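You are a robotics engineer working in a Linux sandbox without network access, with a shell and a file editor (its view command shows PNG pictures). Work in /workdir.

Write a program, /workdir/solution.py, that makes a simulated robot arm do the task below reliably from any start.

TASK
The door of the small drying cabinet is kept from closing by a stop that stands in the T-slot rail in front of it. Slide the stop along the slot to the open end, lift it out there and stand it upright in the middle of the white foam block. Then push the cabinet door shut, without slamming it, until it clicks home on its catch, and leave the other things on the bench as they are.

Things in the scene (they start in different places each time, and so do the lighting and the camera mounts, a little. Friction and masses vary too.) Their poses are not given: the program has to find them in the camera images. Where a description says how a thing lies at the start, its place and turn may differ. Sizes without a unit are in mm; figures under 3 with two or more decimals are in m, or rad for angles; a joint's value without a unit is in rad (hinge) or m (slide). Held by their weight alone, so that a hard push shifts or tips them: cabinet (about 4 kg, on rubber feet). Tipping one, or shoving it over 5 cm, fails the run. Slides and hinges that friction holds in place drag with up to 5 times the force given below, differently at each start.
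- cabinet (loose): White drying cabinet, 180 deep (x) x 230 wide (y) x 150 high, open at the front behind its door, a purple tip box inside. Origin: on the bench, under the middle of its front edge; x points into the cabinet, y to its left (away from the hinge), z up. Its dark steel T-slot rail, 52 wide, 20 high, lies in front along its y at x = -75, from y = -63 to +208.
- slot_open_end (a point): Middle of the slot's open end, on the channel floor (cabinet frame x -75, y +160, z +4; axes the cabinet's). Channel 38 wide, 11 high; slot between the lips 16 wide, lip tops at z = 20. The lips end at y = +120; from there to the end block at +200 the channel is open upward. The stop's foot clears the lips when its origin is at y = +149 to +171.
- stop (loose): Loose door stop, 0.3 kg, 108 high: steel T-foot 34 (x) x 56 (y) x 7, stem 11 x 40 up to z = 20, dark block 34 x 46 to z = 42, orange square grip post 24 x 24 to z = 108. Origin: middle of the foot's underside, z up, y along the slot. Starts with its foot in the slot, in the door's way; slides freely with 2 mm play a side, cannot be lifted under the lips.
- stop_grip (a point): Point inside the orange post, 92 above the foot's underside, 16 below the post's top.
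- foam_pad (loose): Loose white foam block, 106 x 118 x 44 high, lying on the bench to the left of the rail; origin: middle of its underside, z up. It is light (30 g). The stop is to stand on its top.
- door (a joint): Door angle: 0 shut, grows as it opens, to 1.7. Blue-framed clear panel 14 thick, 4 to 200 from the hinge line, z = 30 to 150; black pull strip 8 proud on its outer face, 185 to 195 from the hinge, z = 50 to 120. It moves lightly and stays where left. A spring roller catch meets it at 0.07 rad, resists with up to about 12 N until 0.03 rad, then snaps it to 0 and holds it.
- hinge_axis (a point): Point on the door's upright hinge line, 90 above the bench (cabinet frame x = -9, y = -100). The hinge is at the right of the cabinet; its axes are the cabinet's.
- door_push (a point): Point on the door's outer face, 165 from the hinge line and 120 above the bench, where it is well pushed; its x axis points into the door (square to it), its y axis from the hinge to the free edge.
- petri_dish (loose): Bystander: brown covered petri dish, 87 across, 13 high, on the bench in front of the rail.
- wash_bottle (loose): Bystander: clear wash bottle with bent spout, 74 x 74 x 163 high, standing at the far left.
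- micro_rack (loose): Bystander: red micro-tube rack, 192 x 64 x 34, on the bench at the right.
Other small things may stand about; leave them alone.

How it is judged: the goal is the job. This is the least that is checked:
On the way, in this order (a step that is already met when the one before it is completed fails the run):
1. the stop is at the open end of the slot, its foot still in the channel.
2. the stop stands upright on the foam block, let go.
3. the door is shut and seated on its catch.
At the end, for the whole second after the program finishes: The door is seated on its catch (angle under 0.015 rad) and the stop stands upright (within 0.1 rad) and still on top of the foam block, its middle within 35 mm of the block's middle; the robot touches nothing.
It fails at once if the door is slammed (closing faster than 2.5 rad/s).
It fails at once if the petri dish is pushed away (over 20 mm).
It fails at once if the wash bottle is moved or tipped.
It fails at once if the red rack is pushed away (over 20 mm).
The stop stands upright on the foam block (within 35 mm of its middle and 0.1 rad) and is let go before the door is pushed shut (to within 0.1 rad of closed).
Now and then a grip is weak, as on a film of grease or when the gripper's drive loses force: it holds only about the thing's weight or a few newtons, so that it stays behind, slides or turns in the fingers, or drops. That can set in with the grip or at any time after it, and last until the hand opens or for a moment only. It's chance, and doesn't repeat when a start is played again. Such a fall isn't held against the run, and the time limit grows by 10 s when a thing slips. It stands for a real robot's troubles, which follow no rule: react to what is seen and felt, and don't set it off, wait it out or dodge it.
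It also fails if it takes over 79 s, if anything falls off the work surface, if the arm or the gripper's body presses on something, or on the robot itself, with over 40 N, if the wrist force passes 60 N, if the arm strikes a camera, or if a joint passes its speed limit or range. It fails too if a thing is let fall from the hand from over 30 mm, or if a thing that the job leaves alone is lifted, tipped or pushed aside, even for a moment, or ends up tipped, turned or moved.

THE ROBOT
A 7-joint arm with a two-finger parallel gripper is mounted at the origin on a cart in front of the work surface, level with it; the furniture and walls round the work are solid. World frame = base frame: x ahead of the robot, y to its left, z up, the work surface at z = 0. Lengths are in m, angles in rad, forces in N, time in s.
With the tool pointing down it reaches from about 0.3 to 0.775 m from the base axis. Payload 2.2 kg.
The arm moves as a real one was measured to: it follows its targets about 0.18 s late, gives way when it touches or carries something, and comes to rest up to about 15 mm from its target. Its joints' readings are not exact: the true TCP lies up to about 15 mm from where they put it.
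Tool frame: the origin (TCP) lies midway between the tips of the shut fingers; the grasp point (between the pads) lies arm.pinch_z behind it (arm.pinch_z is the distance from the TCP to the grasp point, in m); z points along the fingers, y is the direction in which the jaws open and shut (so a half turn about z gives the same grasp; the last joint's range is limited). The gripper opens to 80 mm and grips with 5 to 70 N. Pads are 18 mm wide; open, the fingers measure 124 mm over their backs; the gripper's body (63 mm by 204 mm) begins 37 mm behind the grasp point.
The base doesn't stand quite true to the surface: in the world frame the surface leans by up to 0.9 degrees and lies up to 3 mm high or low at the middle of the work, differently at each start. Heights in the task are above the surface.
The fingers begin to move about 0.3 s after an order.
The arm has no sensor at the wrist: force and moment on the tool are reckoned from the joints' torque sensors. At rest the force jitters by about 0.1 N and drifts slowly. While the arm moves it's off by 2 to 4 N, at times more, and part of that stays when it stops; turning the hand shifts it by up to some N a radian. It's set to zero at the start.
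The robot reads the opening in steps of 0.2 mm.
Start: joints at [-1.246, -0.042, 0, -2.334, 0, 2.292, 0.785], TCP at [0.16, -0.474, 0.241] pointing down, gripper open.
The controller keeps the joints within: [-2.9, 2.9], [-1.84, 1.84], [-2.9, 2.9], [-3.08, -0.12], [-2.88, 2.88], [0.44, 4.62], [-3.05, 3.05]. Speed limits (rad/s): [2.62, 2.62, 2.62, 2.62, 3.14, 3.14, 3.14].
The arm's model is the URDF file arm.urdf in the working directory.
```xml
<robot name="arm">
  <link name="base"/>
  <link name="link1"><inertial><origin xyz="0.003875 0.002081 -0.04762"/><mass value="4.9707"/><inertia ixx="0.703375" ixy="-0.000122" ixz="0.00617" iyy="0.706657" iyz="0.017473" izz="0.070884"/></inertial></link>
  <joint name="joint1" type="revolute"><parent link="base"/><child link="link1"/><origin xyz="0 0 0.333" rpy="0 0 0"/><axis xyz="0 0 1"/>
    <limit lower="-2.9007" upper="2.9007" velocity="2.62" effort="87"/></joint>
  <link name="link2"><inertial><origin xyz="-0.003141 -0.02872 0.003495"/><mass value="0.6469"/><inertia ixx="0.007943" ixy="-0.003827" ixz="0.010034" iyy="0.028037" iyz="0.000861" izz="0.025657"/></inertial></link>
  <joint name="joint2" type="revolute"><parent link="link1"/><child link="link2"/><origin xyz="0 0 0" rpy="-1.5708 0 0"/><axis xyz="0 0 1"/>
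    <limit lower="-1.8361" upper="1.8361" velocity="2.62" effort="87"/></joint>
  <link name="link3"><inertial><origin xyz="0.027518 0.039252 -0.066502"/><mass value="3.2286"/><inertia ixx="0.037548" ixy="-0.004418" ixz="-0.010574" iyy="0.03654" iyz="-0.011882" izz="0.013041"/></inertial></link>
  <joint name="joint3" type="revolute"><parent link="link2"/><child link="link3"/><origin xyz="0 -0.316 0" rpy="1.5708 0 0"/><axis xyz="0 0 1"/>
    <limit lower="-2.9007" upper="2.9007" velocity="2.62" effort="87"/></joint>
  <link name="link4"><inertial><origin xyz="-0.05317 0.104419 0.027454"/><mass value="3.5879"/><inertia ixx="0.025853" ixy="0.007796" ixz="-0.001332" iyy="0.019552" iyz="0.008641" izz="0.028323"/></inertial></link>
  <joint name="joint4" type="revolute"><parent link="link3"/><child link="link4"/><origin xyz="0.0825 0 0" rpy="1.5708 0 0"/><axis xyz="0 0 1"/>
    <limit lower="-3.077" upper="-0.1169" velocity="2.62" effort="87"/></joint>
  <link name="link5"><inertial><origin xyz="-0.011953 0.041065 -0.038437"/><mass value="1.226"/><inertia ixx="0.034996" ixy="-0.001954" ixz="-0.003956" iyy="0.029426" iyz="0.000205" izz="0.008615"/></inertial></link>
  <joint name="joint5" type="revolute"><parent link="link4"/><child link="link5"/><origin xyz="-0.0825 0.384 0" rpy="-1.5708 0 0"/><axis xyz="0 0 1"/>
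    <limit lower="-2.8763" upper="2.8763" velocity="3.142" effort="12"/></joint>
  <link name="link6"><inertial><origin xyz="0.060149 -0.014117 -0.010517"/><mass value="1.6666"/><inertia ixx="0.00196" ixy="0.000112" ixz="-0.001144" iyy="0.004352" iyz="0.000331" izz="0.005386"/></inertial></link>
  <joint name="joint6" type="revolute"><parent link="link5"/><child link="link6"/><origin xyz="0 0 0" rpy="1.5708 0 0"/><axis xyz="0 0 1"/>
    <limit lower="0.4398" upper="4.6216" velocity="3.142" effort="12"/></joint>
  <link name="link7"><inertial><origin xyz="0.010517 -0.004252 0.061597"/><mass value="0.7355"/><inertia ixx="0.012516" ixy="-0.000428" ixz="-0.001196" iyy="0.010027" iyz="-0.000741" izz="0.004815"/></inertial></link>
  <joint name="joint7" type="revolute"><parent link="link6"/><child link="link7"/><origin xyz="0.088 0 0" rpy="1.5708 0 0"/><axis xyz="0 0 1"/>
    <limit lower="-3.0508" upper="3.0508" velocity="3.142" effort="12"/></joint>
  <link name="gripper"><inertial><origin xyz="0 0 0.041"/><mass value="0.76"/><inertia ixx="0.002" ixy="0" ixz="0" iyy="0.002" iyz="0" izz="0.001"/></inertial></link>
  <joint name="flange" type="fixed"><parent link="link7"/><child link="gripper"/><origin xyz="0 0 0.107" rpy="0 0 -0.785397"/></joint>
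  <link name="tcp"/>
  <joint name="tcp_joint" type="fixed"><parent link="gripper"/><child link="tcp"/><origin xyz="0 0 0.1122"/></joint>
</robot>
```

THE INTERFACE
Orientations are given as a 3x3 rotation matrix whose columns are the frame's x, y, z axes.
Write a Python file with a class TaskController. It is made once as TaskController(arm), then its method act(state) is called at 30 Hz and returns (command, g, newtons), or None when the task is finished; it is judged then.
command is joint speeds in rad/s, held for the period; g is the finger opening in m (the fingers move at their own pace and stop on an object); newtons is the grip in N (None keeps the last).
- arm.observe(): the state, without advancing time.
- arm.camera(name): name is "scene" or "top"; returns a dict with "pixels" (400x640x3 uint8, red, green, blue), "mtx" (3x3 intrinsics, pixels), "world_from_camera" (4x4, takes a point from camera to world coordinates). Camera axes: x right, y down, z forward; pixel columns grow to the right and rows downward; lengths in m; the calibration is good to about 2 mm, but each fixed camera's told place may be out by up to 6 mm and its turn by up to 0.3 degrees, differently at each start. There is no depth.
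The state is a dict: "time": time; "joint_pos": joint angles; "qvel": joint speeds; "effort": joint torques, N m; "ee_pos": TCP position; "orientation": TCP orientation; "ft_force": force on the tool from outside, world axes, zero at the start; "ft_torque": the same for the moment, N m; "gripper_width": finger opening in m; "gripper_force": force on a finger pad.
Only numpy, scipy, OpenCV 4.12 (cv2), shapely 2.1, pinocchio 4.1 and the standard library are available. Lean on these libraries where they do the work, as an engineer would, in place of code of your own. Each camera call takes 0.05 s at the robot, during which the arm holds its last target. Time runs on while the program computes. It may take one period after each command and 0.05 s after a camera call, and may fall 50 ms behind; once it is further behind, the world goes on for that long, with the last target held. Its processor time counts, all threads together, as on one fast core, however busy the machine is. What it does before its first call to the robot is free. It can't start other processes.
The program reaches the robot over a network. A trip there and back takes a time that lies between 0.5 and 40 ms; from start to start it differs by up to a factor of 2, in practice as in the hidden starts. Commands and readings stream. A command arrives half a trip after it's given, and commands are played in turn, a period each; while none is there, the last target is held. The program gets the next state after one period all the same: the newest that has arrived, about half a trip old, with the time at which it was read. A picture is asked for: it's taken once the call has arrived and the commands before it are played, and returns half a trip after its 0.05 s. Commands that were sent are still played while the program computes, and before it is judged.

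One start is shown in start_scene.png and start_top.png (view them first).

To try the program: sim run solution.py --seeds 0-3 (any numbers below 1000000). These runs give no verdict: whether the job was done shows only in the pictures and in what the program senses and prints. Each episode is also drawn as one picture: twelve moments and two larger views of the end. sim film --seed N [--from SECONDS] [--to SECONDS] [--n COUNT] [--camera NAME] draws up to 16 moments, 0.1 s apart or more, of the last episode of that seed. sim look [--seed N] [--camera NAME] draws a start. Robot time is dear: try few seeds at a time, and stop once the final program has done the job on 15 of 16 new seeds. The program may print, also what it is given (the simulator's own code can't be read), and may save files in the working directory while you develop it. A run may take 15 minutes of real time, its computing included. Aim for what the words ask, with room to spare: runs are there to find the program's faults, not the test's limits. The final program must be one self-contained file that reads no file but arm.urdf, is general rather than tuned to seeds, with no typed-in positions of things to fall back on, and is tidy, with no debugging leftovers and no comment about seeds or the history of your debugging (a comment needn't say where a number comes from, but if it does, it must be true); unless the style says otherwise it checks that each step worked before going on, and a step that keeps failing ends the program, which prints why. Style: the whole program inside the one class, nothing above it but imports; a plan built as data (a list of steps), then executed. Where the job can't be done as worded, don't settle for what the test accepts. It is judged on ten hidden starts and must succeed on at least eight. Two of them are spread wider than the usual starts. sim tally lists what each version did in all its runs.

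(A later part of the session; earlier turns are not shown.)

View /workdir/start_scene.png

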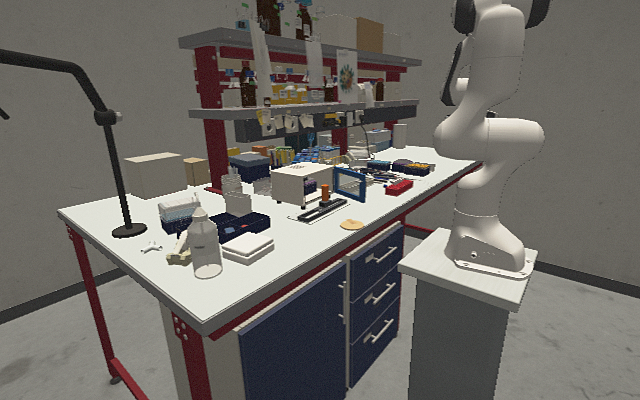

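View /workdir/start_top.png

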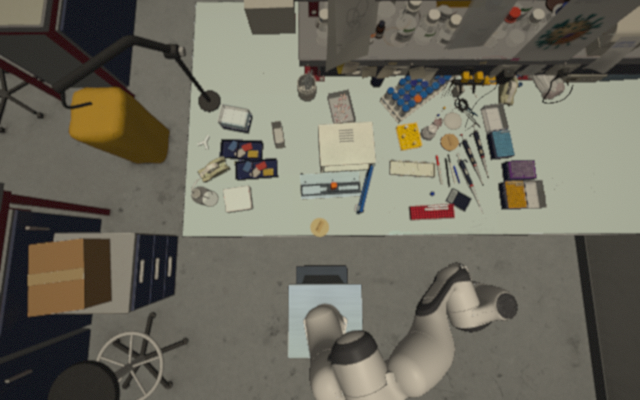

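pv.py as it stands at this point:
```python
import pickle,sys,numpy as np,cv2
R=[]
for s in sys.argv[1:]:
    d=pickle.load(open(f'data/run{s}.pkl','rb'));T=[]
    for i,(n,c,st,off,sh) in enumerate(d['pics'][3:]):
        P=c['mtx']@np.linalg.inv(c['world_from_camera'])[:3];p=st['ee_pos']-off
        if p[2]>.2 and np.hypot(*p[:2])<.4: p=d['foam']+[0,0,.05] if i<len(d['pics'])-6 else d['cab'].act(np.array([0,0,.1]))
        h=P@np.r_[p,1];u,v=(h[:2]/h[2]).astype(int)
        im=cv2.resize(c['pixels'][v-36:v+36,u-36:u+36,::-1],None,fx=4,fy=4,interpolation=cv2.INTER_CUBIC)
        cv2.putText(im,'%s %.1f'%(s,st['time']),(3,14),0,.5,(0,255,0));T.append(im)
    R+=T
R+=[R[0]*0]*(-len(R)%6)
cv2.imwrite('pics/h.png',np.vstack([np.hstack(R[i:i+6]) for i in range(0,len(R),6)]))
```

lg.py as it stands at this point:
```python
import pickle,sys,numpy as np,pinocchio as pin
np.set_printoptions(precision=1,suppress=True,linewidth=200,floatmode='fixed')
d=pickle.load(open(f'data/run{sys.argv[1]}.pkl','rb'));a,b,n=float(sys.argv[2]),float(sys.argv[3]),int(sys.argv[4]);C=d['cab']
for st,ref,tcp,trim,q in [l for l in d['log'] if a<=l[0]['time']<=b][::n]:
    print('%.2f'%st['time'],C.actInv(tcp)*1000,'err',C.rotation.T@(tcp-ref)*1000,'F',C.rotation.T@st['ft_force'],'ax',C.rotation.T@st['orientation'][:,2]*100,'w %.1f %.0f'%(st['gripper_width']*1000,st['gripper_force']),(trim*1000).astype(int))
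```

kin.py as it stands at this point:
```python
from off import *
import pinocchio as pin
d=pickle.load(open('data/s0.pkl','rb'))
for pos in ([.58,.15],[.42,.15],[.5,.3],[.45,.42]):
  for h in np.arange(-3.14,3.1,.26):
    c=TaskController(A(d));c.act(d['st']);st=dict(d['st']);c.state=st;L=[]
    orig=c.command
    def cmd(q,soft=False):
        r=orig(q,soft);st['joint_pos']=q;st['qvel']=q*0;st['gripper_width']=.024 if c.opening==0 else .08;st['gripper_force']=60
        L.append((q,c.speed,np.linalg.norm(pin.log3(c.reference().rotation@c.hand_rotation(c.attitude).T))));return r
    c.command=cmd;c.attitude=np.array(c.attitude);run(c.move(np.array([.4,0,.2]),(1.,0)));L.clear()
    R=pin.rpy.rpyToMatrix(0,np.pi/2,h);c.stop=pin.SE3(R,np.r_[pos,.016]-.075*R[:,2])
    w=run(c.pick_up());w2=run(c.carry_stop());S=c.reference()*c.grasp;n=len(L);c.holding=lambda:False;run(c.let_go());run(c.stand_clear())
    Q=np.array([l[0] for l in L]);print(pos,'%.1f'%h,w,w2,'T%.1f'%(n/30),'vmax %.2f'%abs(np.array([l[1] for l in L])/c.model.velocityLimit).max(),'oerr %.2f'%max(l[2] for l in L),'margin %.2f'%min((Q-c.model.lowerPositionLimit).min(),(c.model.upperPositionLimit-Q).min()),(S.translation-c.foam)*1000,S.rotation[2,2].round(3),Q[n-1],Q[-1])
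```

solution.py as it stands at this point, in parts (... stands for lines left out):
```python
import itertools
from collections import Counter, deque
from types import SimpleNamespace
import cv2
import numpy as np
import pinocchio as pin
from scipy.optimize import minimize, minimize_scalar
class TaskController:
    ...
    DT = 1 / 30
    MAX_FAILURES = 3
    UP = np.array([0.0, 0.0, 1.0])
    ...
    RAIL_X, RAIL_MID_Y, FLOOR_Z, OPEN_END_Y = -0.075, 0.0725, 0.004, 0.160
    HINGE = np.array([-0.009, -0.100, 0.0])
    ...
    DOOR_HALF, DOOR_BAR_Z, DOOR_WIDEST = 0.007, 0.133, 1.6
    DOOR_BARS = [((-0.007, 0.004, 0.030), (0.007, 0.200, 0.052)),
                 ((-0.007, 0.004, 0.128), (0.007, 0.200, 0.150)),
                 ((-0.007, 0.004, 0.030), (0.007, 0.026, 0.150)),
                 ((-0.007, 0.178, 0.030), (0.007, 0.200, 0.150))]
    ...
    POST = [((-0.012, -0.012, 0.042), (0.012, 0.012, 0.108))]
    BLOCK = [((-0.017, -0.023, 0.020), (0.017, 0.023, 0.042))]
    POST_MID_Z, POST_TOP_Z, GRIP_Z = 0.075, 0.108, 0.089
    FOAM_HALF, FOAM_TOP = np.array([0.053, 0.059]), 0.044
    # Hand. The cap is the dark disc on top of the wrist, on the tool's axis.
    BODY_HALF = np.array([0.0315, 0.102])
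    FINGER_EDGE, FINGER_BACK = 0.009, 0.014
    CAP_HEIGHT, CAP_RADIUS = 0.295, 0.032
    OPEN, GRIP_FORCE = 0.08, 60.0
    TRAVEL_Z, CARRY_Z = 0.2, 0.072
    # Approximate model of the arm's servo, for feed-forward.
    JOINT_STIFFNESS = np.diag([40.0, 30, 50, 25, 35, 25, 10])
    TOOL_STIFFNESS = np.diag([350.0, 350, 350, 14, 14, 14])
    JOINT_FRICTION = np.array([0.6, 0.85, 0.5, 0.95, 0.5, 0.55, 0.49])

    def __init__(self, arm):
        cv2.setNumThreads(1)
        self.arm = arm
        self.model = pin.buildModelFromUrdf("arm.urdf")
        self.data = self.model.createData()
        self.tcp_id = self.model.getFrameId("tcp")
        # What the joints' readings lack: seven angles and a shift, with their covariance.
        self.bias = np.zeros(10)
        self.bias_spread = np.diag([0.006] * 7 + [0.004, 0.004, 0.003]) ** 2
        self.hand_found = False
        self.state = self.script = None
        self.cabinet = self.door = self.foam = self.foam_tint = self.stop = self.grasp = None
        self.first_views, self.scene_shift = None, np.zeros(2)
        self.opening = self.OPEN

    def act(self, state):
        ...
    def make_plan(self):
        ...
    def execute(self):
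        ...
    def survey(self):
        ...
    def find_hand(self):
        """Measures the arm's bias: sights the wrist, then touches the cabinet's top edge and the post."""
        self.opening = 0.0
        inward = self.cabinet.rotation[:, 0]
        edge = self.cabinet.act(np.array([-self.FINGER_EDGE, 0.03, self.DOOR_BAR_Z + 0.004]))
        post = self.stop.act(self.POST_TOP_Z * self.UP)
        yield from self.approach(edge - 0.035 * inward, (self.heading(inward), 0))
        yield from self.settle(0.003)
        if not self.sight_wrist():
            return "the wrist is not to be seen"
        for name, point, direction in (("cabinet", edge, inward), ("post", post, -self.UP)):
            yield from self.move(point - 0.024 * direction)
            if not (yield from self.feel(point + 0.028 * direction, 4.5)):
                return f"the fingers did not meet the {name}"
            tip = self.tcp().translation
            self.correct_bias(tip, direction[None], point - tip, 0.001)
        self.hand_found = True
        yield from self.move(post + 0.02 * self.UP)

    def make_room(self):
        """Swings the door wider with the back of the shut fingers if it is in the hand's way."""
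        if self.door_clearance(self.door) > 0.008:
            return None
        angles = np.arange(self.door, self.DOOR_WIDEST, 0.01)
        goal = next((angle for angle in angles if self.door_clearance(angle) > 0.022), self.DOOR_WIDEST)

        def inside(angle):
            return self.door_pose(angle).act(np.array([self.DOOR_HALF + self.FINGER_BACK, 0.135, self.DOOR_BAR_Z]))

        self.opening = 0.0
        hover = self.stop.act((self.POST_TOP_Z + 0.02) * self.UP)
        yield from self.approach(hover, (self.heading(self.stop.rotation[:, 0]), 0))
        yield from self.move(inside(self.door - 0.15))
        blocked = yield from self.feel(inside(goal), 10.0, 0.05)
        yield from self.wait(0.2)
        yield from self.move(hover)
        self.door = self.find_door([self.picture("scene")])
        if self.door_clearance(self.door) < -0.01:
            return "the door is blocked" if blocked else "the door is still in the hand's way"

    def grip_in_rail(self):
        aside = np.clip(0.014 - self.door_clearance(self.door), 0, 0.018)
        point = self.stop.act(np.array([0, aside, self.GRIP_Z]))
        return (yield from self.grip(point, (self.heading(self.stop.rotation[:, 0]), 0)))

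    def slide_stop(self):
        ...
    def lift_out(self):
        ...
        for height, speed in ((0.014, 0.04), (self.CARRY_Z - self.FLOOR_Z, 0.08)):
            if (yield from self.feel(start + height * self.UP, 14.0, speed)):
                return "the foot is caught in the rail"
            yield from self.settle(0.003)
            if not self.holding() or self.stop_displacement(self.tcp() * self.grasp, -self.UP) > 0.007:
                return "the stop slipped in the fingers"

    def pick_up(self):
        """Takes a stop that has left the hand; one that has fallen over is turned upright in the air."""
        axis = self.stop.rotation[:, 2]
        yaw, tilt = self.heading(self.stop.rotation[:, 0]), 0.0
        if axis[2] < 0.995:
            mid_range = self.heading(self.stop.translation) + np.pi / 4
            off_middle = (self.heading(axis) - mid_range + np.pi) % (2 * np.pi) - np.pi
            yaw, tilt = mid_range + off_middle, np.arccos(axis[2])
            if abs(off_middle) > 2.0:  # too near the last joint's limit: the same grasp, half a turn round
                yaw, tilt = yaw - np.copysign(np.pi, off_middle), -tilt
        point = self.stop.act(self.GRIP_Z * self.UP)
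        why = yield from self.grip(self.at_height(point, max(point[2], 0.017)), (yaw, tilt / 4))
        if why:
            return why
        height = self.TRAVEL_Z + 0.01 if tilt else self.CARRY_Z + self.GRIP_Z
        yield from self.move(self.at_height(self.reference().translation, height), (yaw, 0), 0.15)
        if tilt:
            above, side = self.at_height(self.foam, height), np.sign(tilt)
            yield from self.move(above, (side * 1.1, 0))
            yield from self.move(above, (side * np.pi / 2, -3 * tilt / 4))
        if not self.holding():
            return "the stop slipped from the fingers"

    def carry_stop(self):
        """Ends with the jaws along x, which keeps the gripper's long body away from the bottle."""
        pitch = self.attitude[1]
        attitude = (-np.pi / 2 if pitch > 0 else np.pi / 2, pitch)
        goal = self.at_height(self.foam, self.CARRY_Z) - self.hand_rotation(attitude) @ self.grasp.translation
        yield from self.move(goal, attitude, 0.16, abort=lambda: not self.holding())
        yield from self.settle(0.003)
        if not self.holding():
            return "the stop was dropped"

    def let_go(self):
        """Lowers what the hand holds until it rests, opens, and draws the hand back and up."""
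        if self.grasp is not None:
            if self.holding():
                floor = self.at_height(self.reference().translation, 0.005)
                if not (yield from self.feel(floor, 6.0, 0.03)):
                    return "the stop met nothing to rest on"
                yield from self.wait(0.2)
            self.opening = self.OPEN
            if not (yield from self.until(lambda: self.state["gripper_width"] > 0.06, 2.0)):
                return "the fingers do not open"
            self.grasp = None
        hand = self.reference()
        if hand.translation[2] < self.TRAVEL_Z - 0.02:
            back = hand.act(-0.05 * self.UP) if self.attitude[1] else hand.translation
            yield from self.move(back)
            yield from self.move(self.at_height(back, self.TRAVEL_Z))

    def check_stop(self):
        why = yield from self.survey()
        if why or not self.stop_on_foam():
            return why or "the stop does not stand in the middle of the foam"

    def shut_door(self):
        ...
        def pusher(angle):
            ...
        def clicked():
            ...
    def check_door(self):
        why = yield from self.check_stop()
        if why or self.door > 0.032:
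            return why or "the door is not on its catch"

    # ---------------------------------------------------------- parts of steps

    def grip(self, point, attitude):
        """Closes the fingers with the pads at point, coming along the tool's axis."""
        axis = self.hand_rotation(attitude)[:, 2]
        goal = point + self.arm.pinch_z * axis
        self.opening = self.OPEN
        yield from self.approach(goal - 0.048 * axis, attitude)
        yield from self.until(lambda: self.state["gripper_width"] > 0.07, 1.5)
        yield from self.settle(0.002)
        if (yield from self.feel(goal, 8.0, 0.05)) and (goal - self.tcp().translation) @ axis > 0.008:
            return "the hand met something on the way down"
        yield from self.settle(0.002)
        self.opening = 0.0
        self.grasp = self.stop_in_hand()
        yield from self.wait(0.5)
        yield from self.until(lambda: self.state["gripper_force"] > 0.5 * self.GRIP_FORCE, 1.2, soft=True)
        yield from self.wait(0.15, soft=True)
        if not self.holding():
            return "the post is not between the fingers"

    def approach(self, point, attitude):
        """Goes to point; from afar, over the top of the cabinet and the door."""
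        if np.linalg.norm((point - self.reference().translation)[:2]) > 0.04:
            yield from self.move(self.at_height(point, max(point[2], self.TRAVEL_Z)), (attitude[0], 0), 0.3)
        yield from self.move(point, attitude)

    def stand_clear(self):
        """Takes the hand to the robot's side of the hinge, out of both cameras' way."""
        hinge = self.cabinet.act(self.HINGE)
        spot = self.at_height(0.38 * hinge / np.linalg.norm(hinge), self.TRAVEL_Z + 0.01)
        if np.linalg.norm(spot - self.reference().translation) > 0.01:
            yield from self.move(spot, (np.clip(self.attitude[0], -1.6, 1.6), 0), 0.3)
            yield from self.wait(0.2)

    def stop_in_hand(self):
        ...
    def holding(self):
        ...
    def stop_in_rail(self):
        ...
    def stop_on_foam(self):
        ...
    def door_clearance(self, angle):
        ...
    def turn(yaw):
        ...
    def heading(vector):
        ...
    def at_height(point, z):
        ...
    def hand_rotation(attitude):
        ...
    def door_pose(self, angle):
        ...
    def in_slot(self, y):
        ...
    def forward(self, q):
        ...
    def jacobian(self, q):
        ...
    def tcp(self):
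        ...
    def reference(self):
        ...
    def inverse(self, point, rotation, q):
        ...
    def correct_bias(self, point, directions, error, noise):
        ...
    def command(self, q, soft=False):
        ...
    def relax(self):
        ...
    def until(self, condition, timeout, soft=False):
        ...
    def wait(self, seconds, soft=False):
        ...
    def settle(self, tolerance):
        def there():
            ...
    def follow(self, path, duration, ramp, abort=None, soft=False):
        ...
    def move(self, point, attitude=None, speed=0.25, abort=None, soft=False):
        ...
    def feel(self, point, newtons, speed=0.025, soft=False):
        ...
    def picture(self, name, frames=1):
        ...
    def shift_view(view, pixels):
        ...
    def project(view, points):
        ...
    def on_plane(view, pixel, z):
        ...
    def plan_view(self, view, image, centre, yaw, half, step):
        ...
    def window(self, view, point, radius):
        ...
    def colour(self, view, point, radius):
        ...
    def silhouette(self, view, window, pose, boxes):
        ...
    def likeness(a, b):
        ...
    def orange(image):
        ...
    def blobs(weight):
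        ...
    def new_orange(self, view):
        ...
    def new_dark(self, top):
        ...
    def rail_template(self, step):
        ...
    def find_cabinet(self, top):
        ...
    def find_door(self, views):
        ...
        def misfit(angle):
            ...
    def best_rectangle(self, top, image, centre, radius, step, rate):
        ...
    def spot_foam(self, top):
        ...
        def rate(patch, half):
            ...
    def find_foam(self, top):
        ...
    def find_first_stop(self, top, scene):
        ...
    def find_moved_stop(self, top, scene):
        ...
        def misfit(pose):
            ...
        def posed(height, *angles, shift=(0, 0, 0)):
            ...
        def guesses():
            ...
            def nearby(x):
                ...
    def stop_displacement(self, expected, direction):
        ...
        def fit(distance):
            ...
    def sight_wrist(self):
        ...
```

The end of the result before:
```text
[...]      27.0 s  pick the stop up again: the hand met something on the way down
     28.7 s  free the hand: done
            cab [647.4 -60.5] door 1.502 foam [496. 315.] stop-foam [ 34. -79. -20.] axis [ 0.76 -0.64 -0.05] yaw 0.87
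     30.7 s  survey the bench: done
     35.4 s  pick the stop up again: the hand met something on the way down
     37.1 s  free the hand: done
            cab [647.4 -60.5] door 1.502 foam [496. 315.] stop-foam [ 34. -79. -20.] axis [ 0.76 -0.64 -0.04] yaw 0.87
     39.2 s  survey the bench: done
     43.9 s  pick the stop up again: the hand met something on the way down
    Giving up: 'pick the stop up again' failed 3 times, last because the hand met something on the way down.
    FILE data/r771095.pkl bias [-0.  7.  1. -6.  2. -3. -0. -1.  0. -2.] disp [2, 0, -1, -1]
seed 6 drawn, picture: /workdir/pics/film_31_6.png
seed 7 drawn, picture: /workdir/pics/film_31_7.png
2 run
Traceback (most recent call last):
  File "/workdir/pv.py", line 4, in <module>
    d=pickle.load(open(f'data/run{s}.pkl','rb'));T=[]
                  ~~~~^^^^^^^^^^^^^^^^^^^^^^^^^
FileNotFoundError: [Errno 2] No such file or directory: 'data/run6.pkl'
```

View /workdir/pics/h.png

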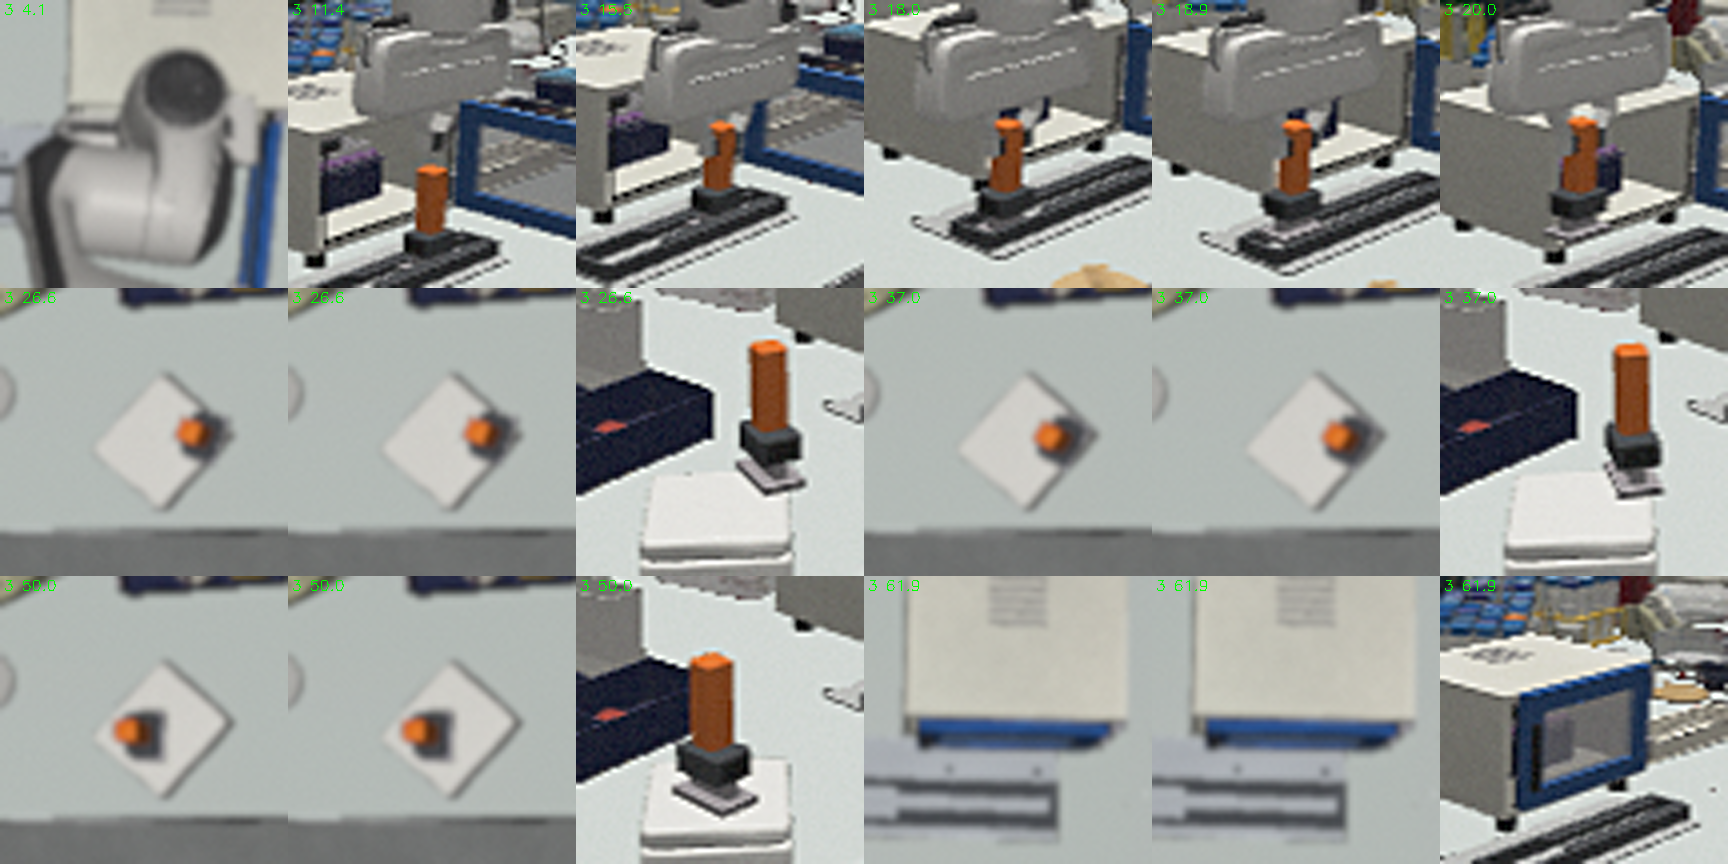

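```bash
cd /workdir; python3 pv.py 7; python3 lg.py 7 24 28 5 | cut -c1-112; sim film --seed 6 --from 27 --to 40.4 --n 4 --camera top; python3 -c "
import cv2,numpy as np,glob,os
a=cv2.imread(max(glob.glob('pics/part*'),key=os.path.getmtime));T=[cv2.resize(a[y+100:y+300,x+130:x+370],None,fx=3,fy=3,interpolation=cv2.INTER_CUBIC) for y in(0,450) for x in (0,600)]
cv2.imwrite('pics/h2.png',np.vstack([np.hstack(T[:2]),np.hstack(T[2:])]))"; sim film --seed 6 --from 28.3 --to 40.4 --n 12 --camera scene
```

View /workdir/pics/h.png

View /workdir/pics/h2.png

View /workdir/pics/film_31_6.png

```text
24.01 [-93.9 184.7 202.1] err [-17.8 -19.2   1.4] F [-2.7 -0.3 -0.6] ax [   1.3    0.4 -100.0] w 80.1 0 [  2   8
24.18 [-75.9 207.0 200.3] err [-12.0 -13.2   0.1] F [-0.1  1.1  1.0] ax [   1.1    0.1 -100.0] w 80.1 0 [  3  11
24.34 [-64.7 220.0 198.2] err [-3.7 -4.2 -1.8] F [-0.8  0.7  0.2] ax [   0.9   -0.2 -100.0] w 80.1 0 [  3  14  -
24.51 [-60.5 222.4 196.3] err [ 0.5 -1.9 -2.2] F [-0.8 -1.0 -0.5] ax [   0.9   -0.3 -100.0] w 80.1 0 [  4  12  -
24.68 [-60.8 222.8 193.4] err [ 0.1 -1.4  9.0] F [-1.4  0.1  1.3] ax [   0.2    0.5 -100.0] w 80.1 0 [  3  11  -
24.84 [-61.7 222.4 175.0] err [-0.8 -1.8 21.3] F [-0.4 -0.3  1.4] ax [ -4.4   3.6 -99.8] w 80.1 0 [  1  11  -4  
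25.01 [-63.5 221.7 140.1] err [-2.6 -2.5 23.4] F [-1.0 -0.5  0.2] ax [-12.7   9.0 -98.8] w 80.1 0 [ -1  11   0  
25.18 [-64.9 221.8 102.5] err [-3.9 -2.4 20.8] F [ 0.6  0.2 -0.9] ax [-21.4  14.7 -96.6] w 80.1 0 [ -3  12   5  
25.34 [-65.1 223.2  71.1] err [-4.1 -1.0 10.5] F [0.7 0.7 0.5] ax [-28.7  19.4 -93.8] w 80.1 0 [ -6  13   9  28 
25.51 [-62.6 225.2  55.9] err [-1.7  1.0  0.4] F [-1.0 -0.1  0.9] ax [-32.1  21.7 -92.2] w 80.1 0 [ -9  14  11  
25.68 [-59.7 226.6  54.6] err [ 1.3  2.4 -1.0] F [-0.5 -0.2  1.0] ax [-32.2  22.1 -92.0] w 80.1 0 [-10  12  11  
25.84 [-59.6 226.6  54.6] err [ 1.3  2.4 -0.9] F [-0.7 -0.4  0.5] ax [-32.2  22.1 -92.0] w 80.1 0 [-11   9  10  
26.01 [-59.5 226.3  54.6] err [ 1.4  2.1 -0.9] F [-0.9 -0.2  0.2] ax [-32.2  22.1 -92.0] w 80.1 0 [-12   6  10  
26.18 [-59.3 225.7  54.6] err [ 1.7  1.5 -0.9] F [-1.3 -0.2  0.1] ax [-32.2  22.2 -92.0] w 80.1 0 [-12   2  10  
26.34 [-59.2 225.4  54.6] err [ 1.8  1.2 -0.9] F [-1.4  0.2 -0.0] ax [-32.2  22.2 -92.0] w 80.1 0 [-12   0   9  
26.51 [-59.2 225.4  54.6] err [ 1.8  1.2 -0.9] F [-1.4  0.1  0.1] ax [-32.2  22.2 -92.0] w 80.1 0 [-12  -3   9  
26.68 [-59.2 225.4  54.6] err [2.4 0.7 0.8] F [-1.1  0.1 -0.2] ax [-32.2  22.2 -92.0] w 80.1 0 [-12  -6   9   1 
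26.84 [-61.4 224.9  52.6] err [ 2.9 -1.5  6.1] F [-0.1  0.7 -0.1] ax [-32.5  22.1 -91.9] w 80.1 0 [-12  -8   9  
27.01 [-64.1 224.8  47.8] err [ 0.0  0.2 -0.4] F [-1.6 -3.3  7.8] ax [-32.4  22.2 -92.0] w 79.9 4 [-12  -4   9  
27.18 [-62.5 224.2  50.5] err [-1.7  1.7 -6.6] F [-0.7  0.6 -0.2] ax [-32.1  22.4 -92.0] w 80.1 0 [-12  -3   9  
27.34 [-58.2 222.5  62.4] err [ -4.8   4.8 -14.7] F [-0.4  1.6 -1.1] ax [-32.3  22.7 -91.9] w 80.1 0 [-11  -4   
27.51 [-50.8 217.8  83.5] err [-2.8  3.6 -8.2] F [-0.3  0.9 -0.3] ax [-32.4  23.0 -91.8] w 80.1 0 [ -9  -6   5  
27.68 [-46.7 215.0  95.6] err [0.5 1.2 1.8] F [-0.1 -0.8  0.8] ax [-32.3  23.0 -91.8] w 80.1 0 [ -7  -6   2   4 
27.84 [-46.7 214.9  95.8] err [ 0.5  1.2 -3.1] F [-0.5 -0.8 -0.4] ax [-32.3  23.0 -91.8] w 80.1 0 [ -5  -6   1  
picture: /workdir/pics/part_2_6.png
picture: /workdir/pics/part_3_6.png
```

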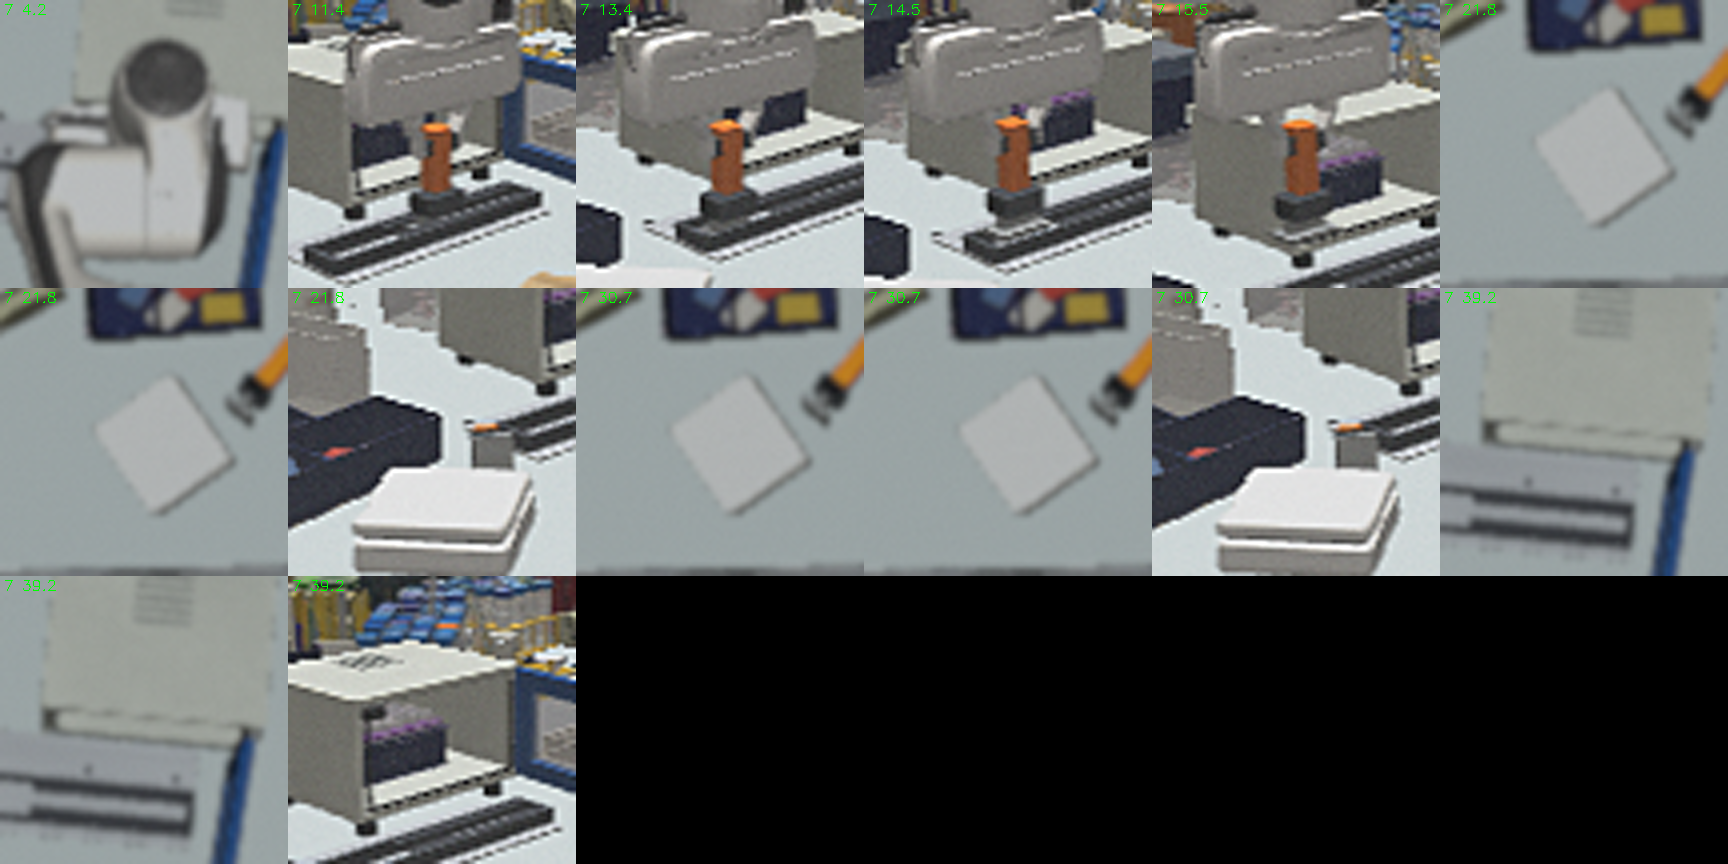

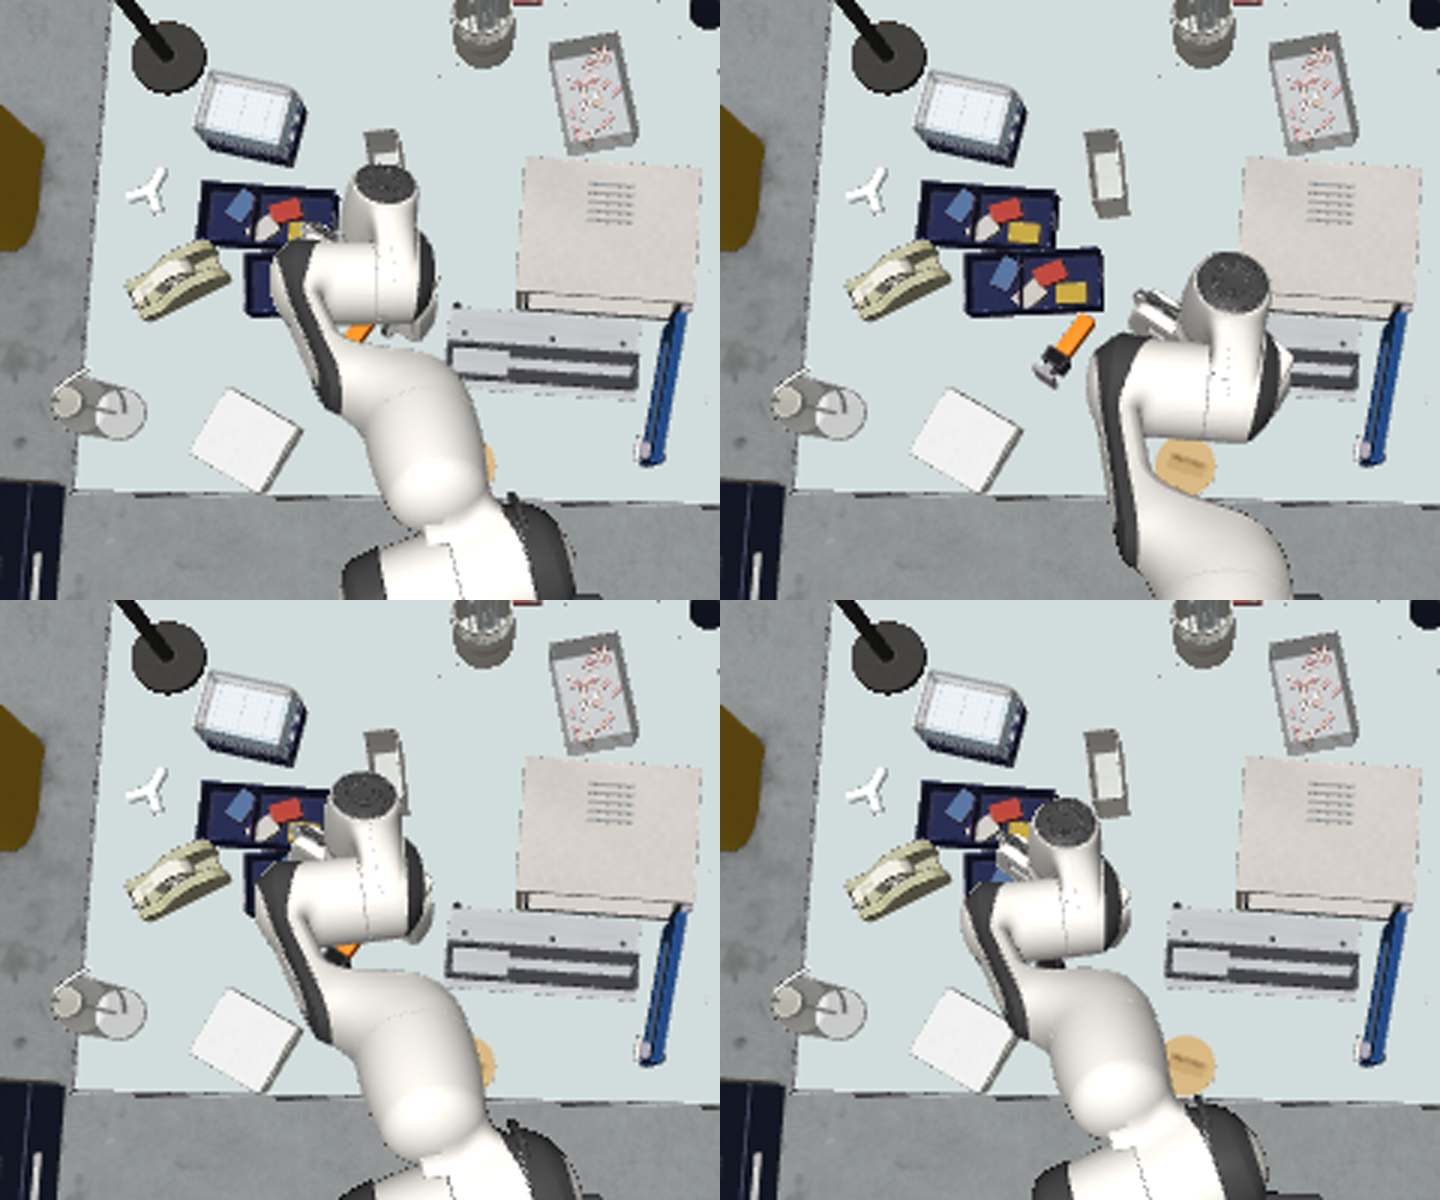

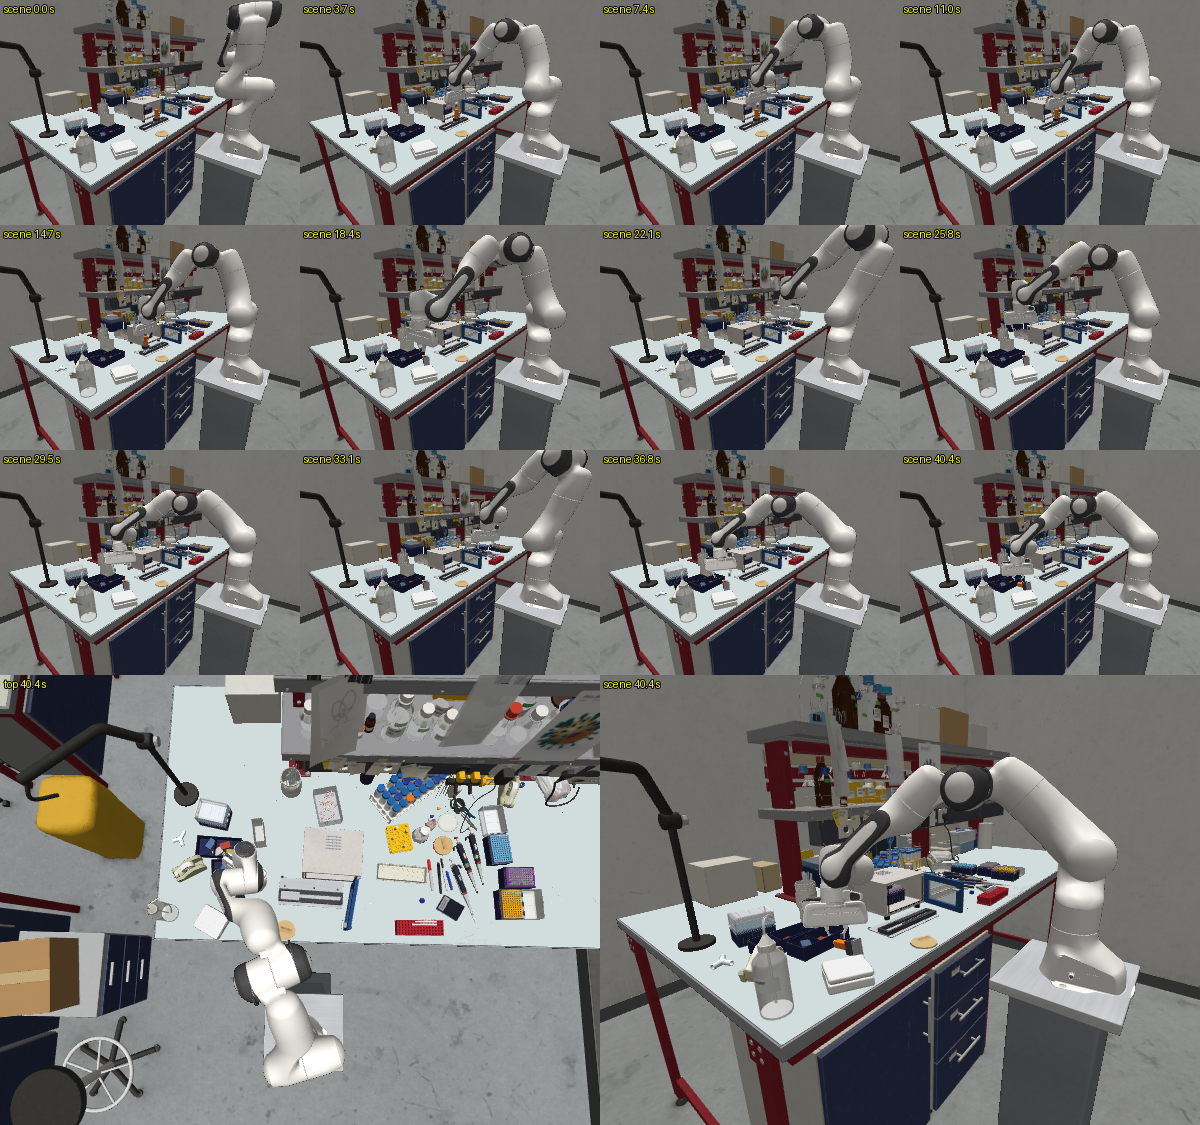

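```bash
cd /workdir; python3 - <<'E'
s=open('solution.py').read()
a=s.index("    def pick_up");b=s.index("    def let_go")
s=s[:a]+'''    def pick_up(self):
        """Takes a stop that has left the hand; one that has fallen over is turned upright in the air."""
        axis = self.stop.rotation[:, 2]
        if axis[2] > 0.995:
            why = yield from self.grip(self.stop.act(self.GRIP_Z * self.UP), self.heading(self.stop.rotation[:, 0]))
            if why:
                return why
            yield from self.move(self.at_height(self.reference().translation, self.CARRY_Z + self.GRIP_Z), speed=0.1)
        else:
            mid_range = self.heading(self.stop.translation) + np.pi / 4
            off_middle = (self.heading(axis) - mid_range + np.pi) % (2 * np.pi) - np.pi
            half_turn = abs(off_middle) > 2.3  # near the last joint's limit, take the same grasp the other way round
            yaw = mid_range + off_middle - half_turn * np.copysign(np.pi, off_middle)
            point = self.stop.act((self.GRIP_Z - 0.024 * (1 - axis[2] ** 2)) * self.UP)
            why = yield from self.grip(self.at_height(point, max(point[2], 0.018)), yaw, 0.05)
            if why:
                return why
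            # The wrist ends up between the foam and the robot, clear of the bottle and the door.
            outward, tilt = self.heading(self.foam), np.arccos(axis[2])
            turned = (outward + 0.75 - np.pi, tilt) if half_turn else (outward + 0.75, -tilt)
            above = self.at_height(self.foam, self.TRAVEL_Z)
            for point, attitude in ((self.at_height(point, self.TRAVEL_Z), (yaw, 0)),
                                    (above, (max(turned[0], outward - 1.8), 0)), (above, turned)):
                yield from self.move(point, attitude, 0.16, abort=lambda: not self.holding())
        if not self.holding():
            return "the stop slipped from the fingers"

    def carry_stop(self):
        """An upright hand ends with its jaws along x, which keeps its long body away from the bottle."""
        attitude = self.attitude if self.attitude[1] else (np.pi / 2, 0)
        goal = self.at_height(self.foam, self.CARRY_Z) - self.hand_rotation(attitude) @ self.grasp.translation
        yield from self.move(goal, attitude, 0.16, abort=lambda: not self.holding())
        yield from self.settle(0.003)
        if not self.holding():
            return "the stop was dropped"

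'''+s[b:]
a=s.index("    def grip(self");b=s.index("    def stand_clear")
s=s[:a]+'''    def grip(self, point, yaw, opening=OPEN):
        """Comes straight down and closes the fingers with the pads at point."""
        goal = point - self.arm.pinch_z * self.UP
        self.opening = opening
        if not (yield from self.approach(self.at_height(goal, max(goal[2] + 0.048, 0.08)), yaw)):
            return "the hand met something above the stop"
        if not (yield from self.until(lambda: self.state["gripper_width"] > opening - 0.008, 1.5)):
            return "the fingers do not open"
        yield from self.settle(0.002)
        if (yield from self.feel(goal, 8.0, 0.05)) and self.tcp().translation[2] > goal[2] + 0.008:
            return "the hand met something on the way down"
        yield from self.settle(0.002)
        self.opening = 0.0
        self.grasp = self.stop_in_hand()
        yield from self.wait(0.5)
        yield from self.until(lambda: self.state["gripper_force"] > 0.5 * self.GRIP_FORCE, 1.2, soft=True)
        yield from self.wait(0.15, soft=True)
        if not self.holding():
            return "the post is not between the fingers"

    def approach(self, point, yaw):
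        """Goes to point, from afar over the top of everything; False if something is in the way."""
        if np.linalg.norm((point - self.reference().translation)[:2]) < 0.04:
            yield from self.move(point, (yaw, 0))
            return True
        yield from self.move(self.at_height(point, self.TRAVEL_Z), (yaw, 0), 0.3)
        return not (yield from self.feel(point, 10.0, 0.08))

'''+s[b:]
s=s.replace('''        return (yield from self.grip(point, (self.heading(self.stop.rotation[:, 0]), 0)))''','''        return (yield from self.grip(point, self.heading(self.stop.rotation[:, 0])))''')
s=s.replace('''        yield from self.approach(hover, (self.heading(self.stop.rotation[:, 0]), 0))
''','''        if not (yield from self.approach(hover, self.heading(self.stop.rotation[:, 0]))):
            return "the hand met something above the stop"
''')
s=s.replace('''        yield from self.approach(edge - 0.035 * inward, (self.heading(inward), 0))
''','''        if not (yield from self.approach(edge - 0.035 * inward, self.heading(inward))):
            return "the hand met something in front of the cabinet"
''')
a=s.index("            self.opening = self.OPEN\n            if not (yield from self.until");b=s.index("    def check_stop")
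s=s[:a]+'''            self.opening = self.RELEASE
            if not (yield from self.until(lambda: self.state["gripper_width"] > self.RELEASE - 0.008, 2.0)):
                return "the fingers do not open"
            self.grasp = None
        if self.attitude[1]:
            yield from self.move(self.reference().act(-0.04 * self.UP))
        yield from self.move(self.at_height(self.reference().translation, self.TRAVEL_Z))
        yield from self.move(self.reference().translation, (np.clip(self.attitude[0], -1.1, 3.5), 0))

'''+s[b:]
s=s.replace("OPEN, GRIP_FORCE = 0.08, 60.0","OPEN, RELEASE, GRIP_FORCE = 0.08, 0.06, 60.0")
open('solution.py','w').write(s)
E
sed -i "s/c.holding=lambda:False;/c.holding=lambda:False;run(c.move(c.reference().translation-[0,0,.028]));/" kin.py
python3 kin.py | grep -v survey > kin.log; awk '{for(i=1;i<=NF;i++){if($i=="vmax")v=$(i+1);if($i=="oerr")o=$(i+1);if($i=="margin")m=$(i+1)} if(v>0.65||o>0.02||m<0.13||NR%16==0)print}' kin.log | cut -c1-170
for f in 13 19; do sed "s#data/s0.pkl#data/s$f.pkl#" kin.py > kin2.py;  python3 kin2.py | grep -v survey | awk '{for(i=1;i<=NF;i++){if($i=="vmax")v=$(i+1);if($i=="oerr")o=$(i+1);if($i=="margin")m=$(i+1)} if(v>0.65||o>0.02||m<0.13||NR%32==0)print}' | cut -c1-170; done
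```

```text
[0.58, 0.15] 0.8 None None T12.4 vmax 0.50 oerr 0.00 margin 0.34 [-0. -0. 28.] 1.0 [ 0.3  0.6  0.1 -2.2  2.1  1.8 -2.1] [-0.  -0.3 -0.3 -2.7 -0.1  2.4 -0.7]
[0.42, 0.15] -1.3 None None T13.5 vmax 0.42 oerr 0.00 margin 0.33 [-0. -0. 28.] 1.0 [ 0.3  0.6  0.1 -2.2  2.1  1.8  1.1] [-0.  -0.3 -0.3 -2.7 -0.1  2.4  1.7]
[0.42, 0.15] 2.8 None None T13.0 vmax 0.49 oerr 0.00 margin 0.34 [-0. -0. 28.] 1.0 [ 0.3  0.6  0.1 -2.2  2.1  1.8 -2.1] [-0.  -0.3 -0.3 -2.7 -0.1  2.4 -0.7]
[0.5, 0.3] 0.8 None None T11.9 vmax 0.50 oerr 0.00 margin 0.34 [-0. -0. 28.] 1.0 [ 0.3  0.6  0.1 -2.2  2.1  1.8 -2.1] [-0.  -0.3 -0.3 -2.7 -0.1  2.4 -0.7]
[0.45, 0.42] -1.3 None None T14.3 vmax 0.36 oerr 0.00 margin 0.33 [-0. -0. 28.] 1.0 [ 0.3  0.6  0.1 -2.2  2.1  1.8  1.1] [-0.  -0.3 -0.3 -2.7 -0.1  2.4  1.7]
[0.45, 0.42] 2.8 None None T13.1 vmax 0.49 oerr 0.00 margin 0.34 [-0. -0. 28.] 1.0 [ 0.3  0.6  0.1 -2.2  2.1  1.8 -2.1] [-0.  -0.3 -0.3 -2.7 -0.1  2.4 -0.7]
[0.42, 0.15] -1.3 None None T13.7 vmax 0.38 oerr 0.00 margin 0.33 [-0. -0. 28.] 1.0 [ 0.   0.5  0.1 -2.3  2.1  1.7  1. ] [-0.1 -0.3 -0.2 -2.7 -0.1  2.4  1.7]
[0.5, 0.3] 0.8 None None T11.7 vmax 0.50 oerr 0.00 margin 0.33 [-0. -0. 28.] 1.0 [ 0.1  0.5  0.  -2.3  2.1  1.7 -2.1] [-0.  -0.3 -0.2 -2.7 -0.1  2.4 -0.5]
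[0.45, 0.42] 2.8 None None T13.2 vmax 0.49 oerr 0.00 margin 0.33 [-0. -0. 28.] 1.0 [ 0.1  0.5  0.  -2.3  2.1  1.7 -2.1] [-0.  -0.3 -0.2 -2.7 -0.1  2.4 -0.5]
[0.42, 0.15] -1.3 None None T13.3 vmax 0.45 oerr 0.00 margin 0.33 [-0. -0. 28.] 1.0 [ 0.4  0.7  0.1 -2.   2.1  1.9  1.1] [ 0.  -0.4 -0.3 -2.7 -0.2  2.4  1.8]
[0.5, 0.3] 0.8 None None T12.3 vmax 0.47 oerr 0.00 margin 0.33 [-0. -0. 28.] 1.0 [ 0.4  0.7  0.1 -2.   2.1  1.9 -2. ] [ 0.1 -0.4 -0.3 -2.7 -0.2  2.4 -0.9]
[0.45, 0.42] 2.8 None None T12.9 vmax 0.46 oerr 0.00 margin 0.33 [-0. -0. 28.] 1.0 [ 0.4  0.7  0.1 -2.   2.1  1.9 -2. ] [ 0.1 -0.4 -0.3 -2.7 -0.2  2.4 -0.9]
```

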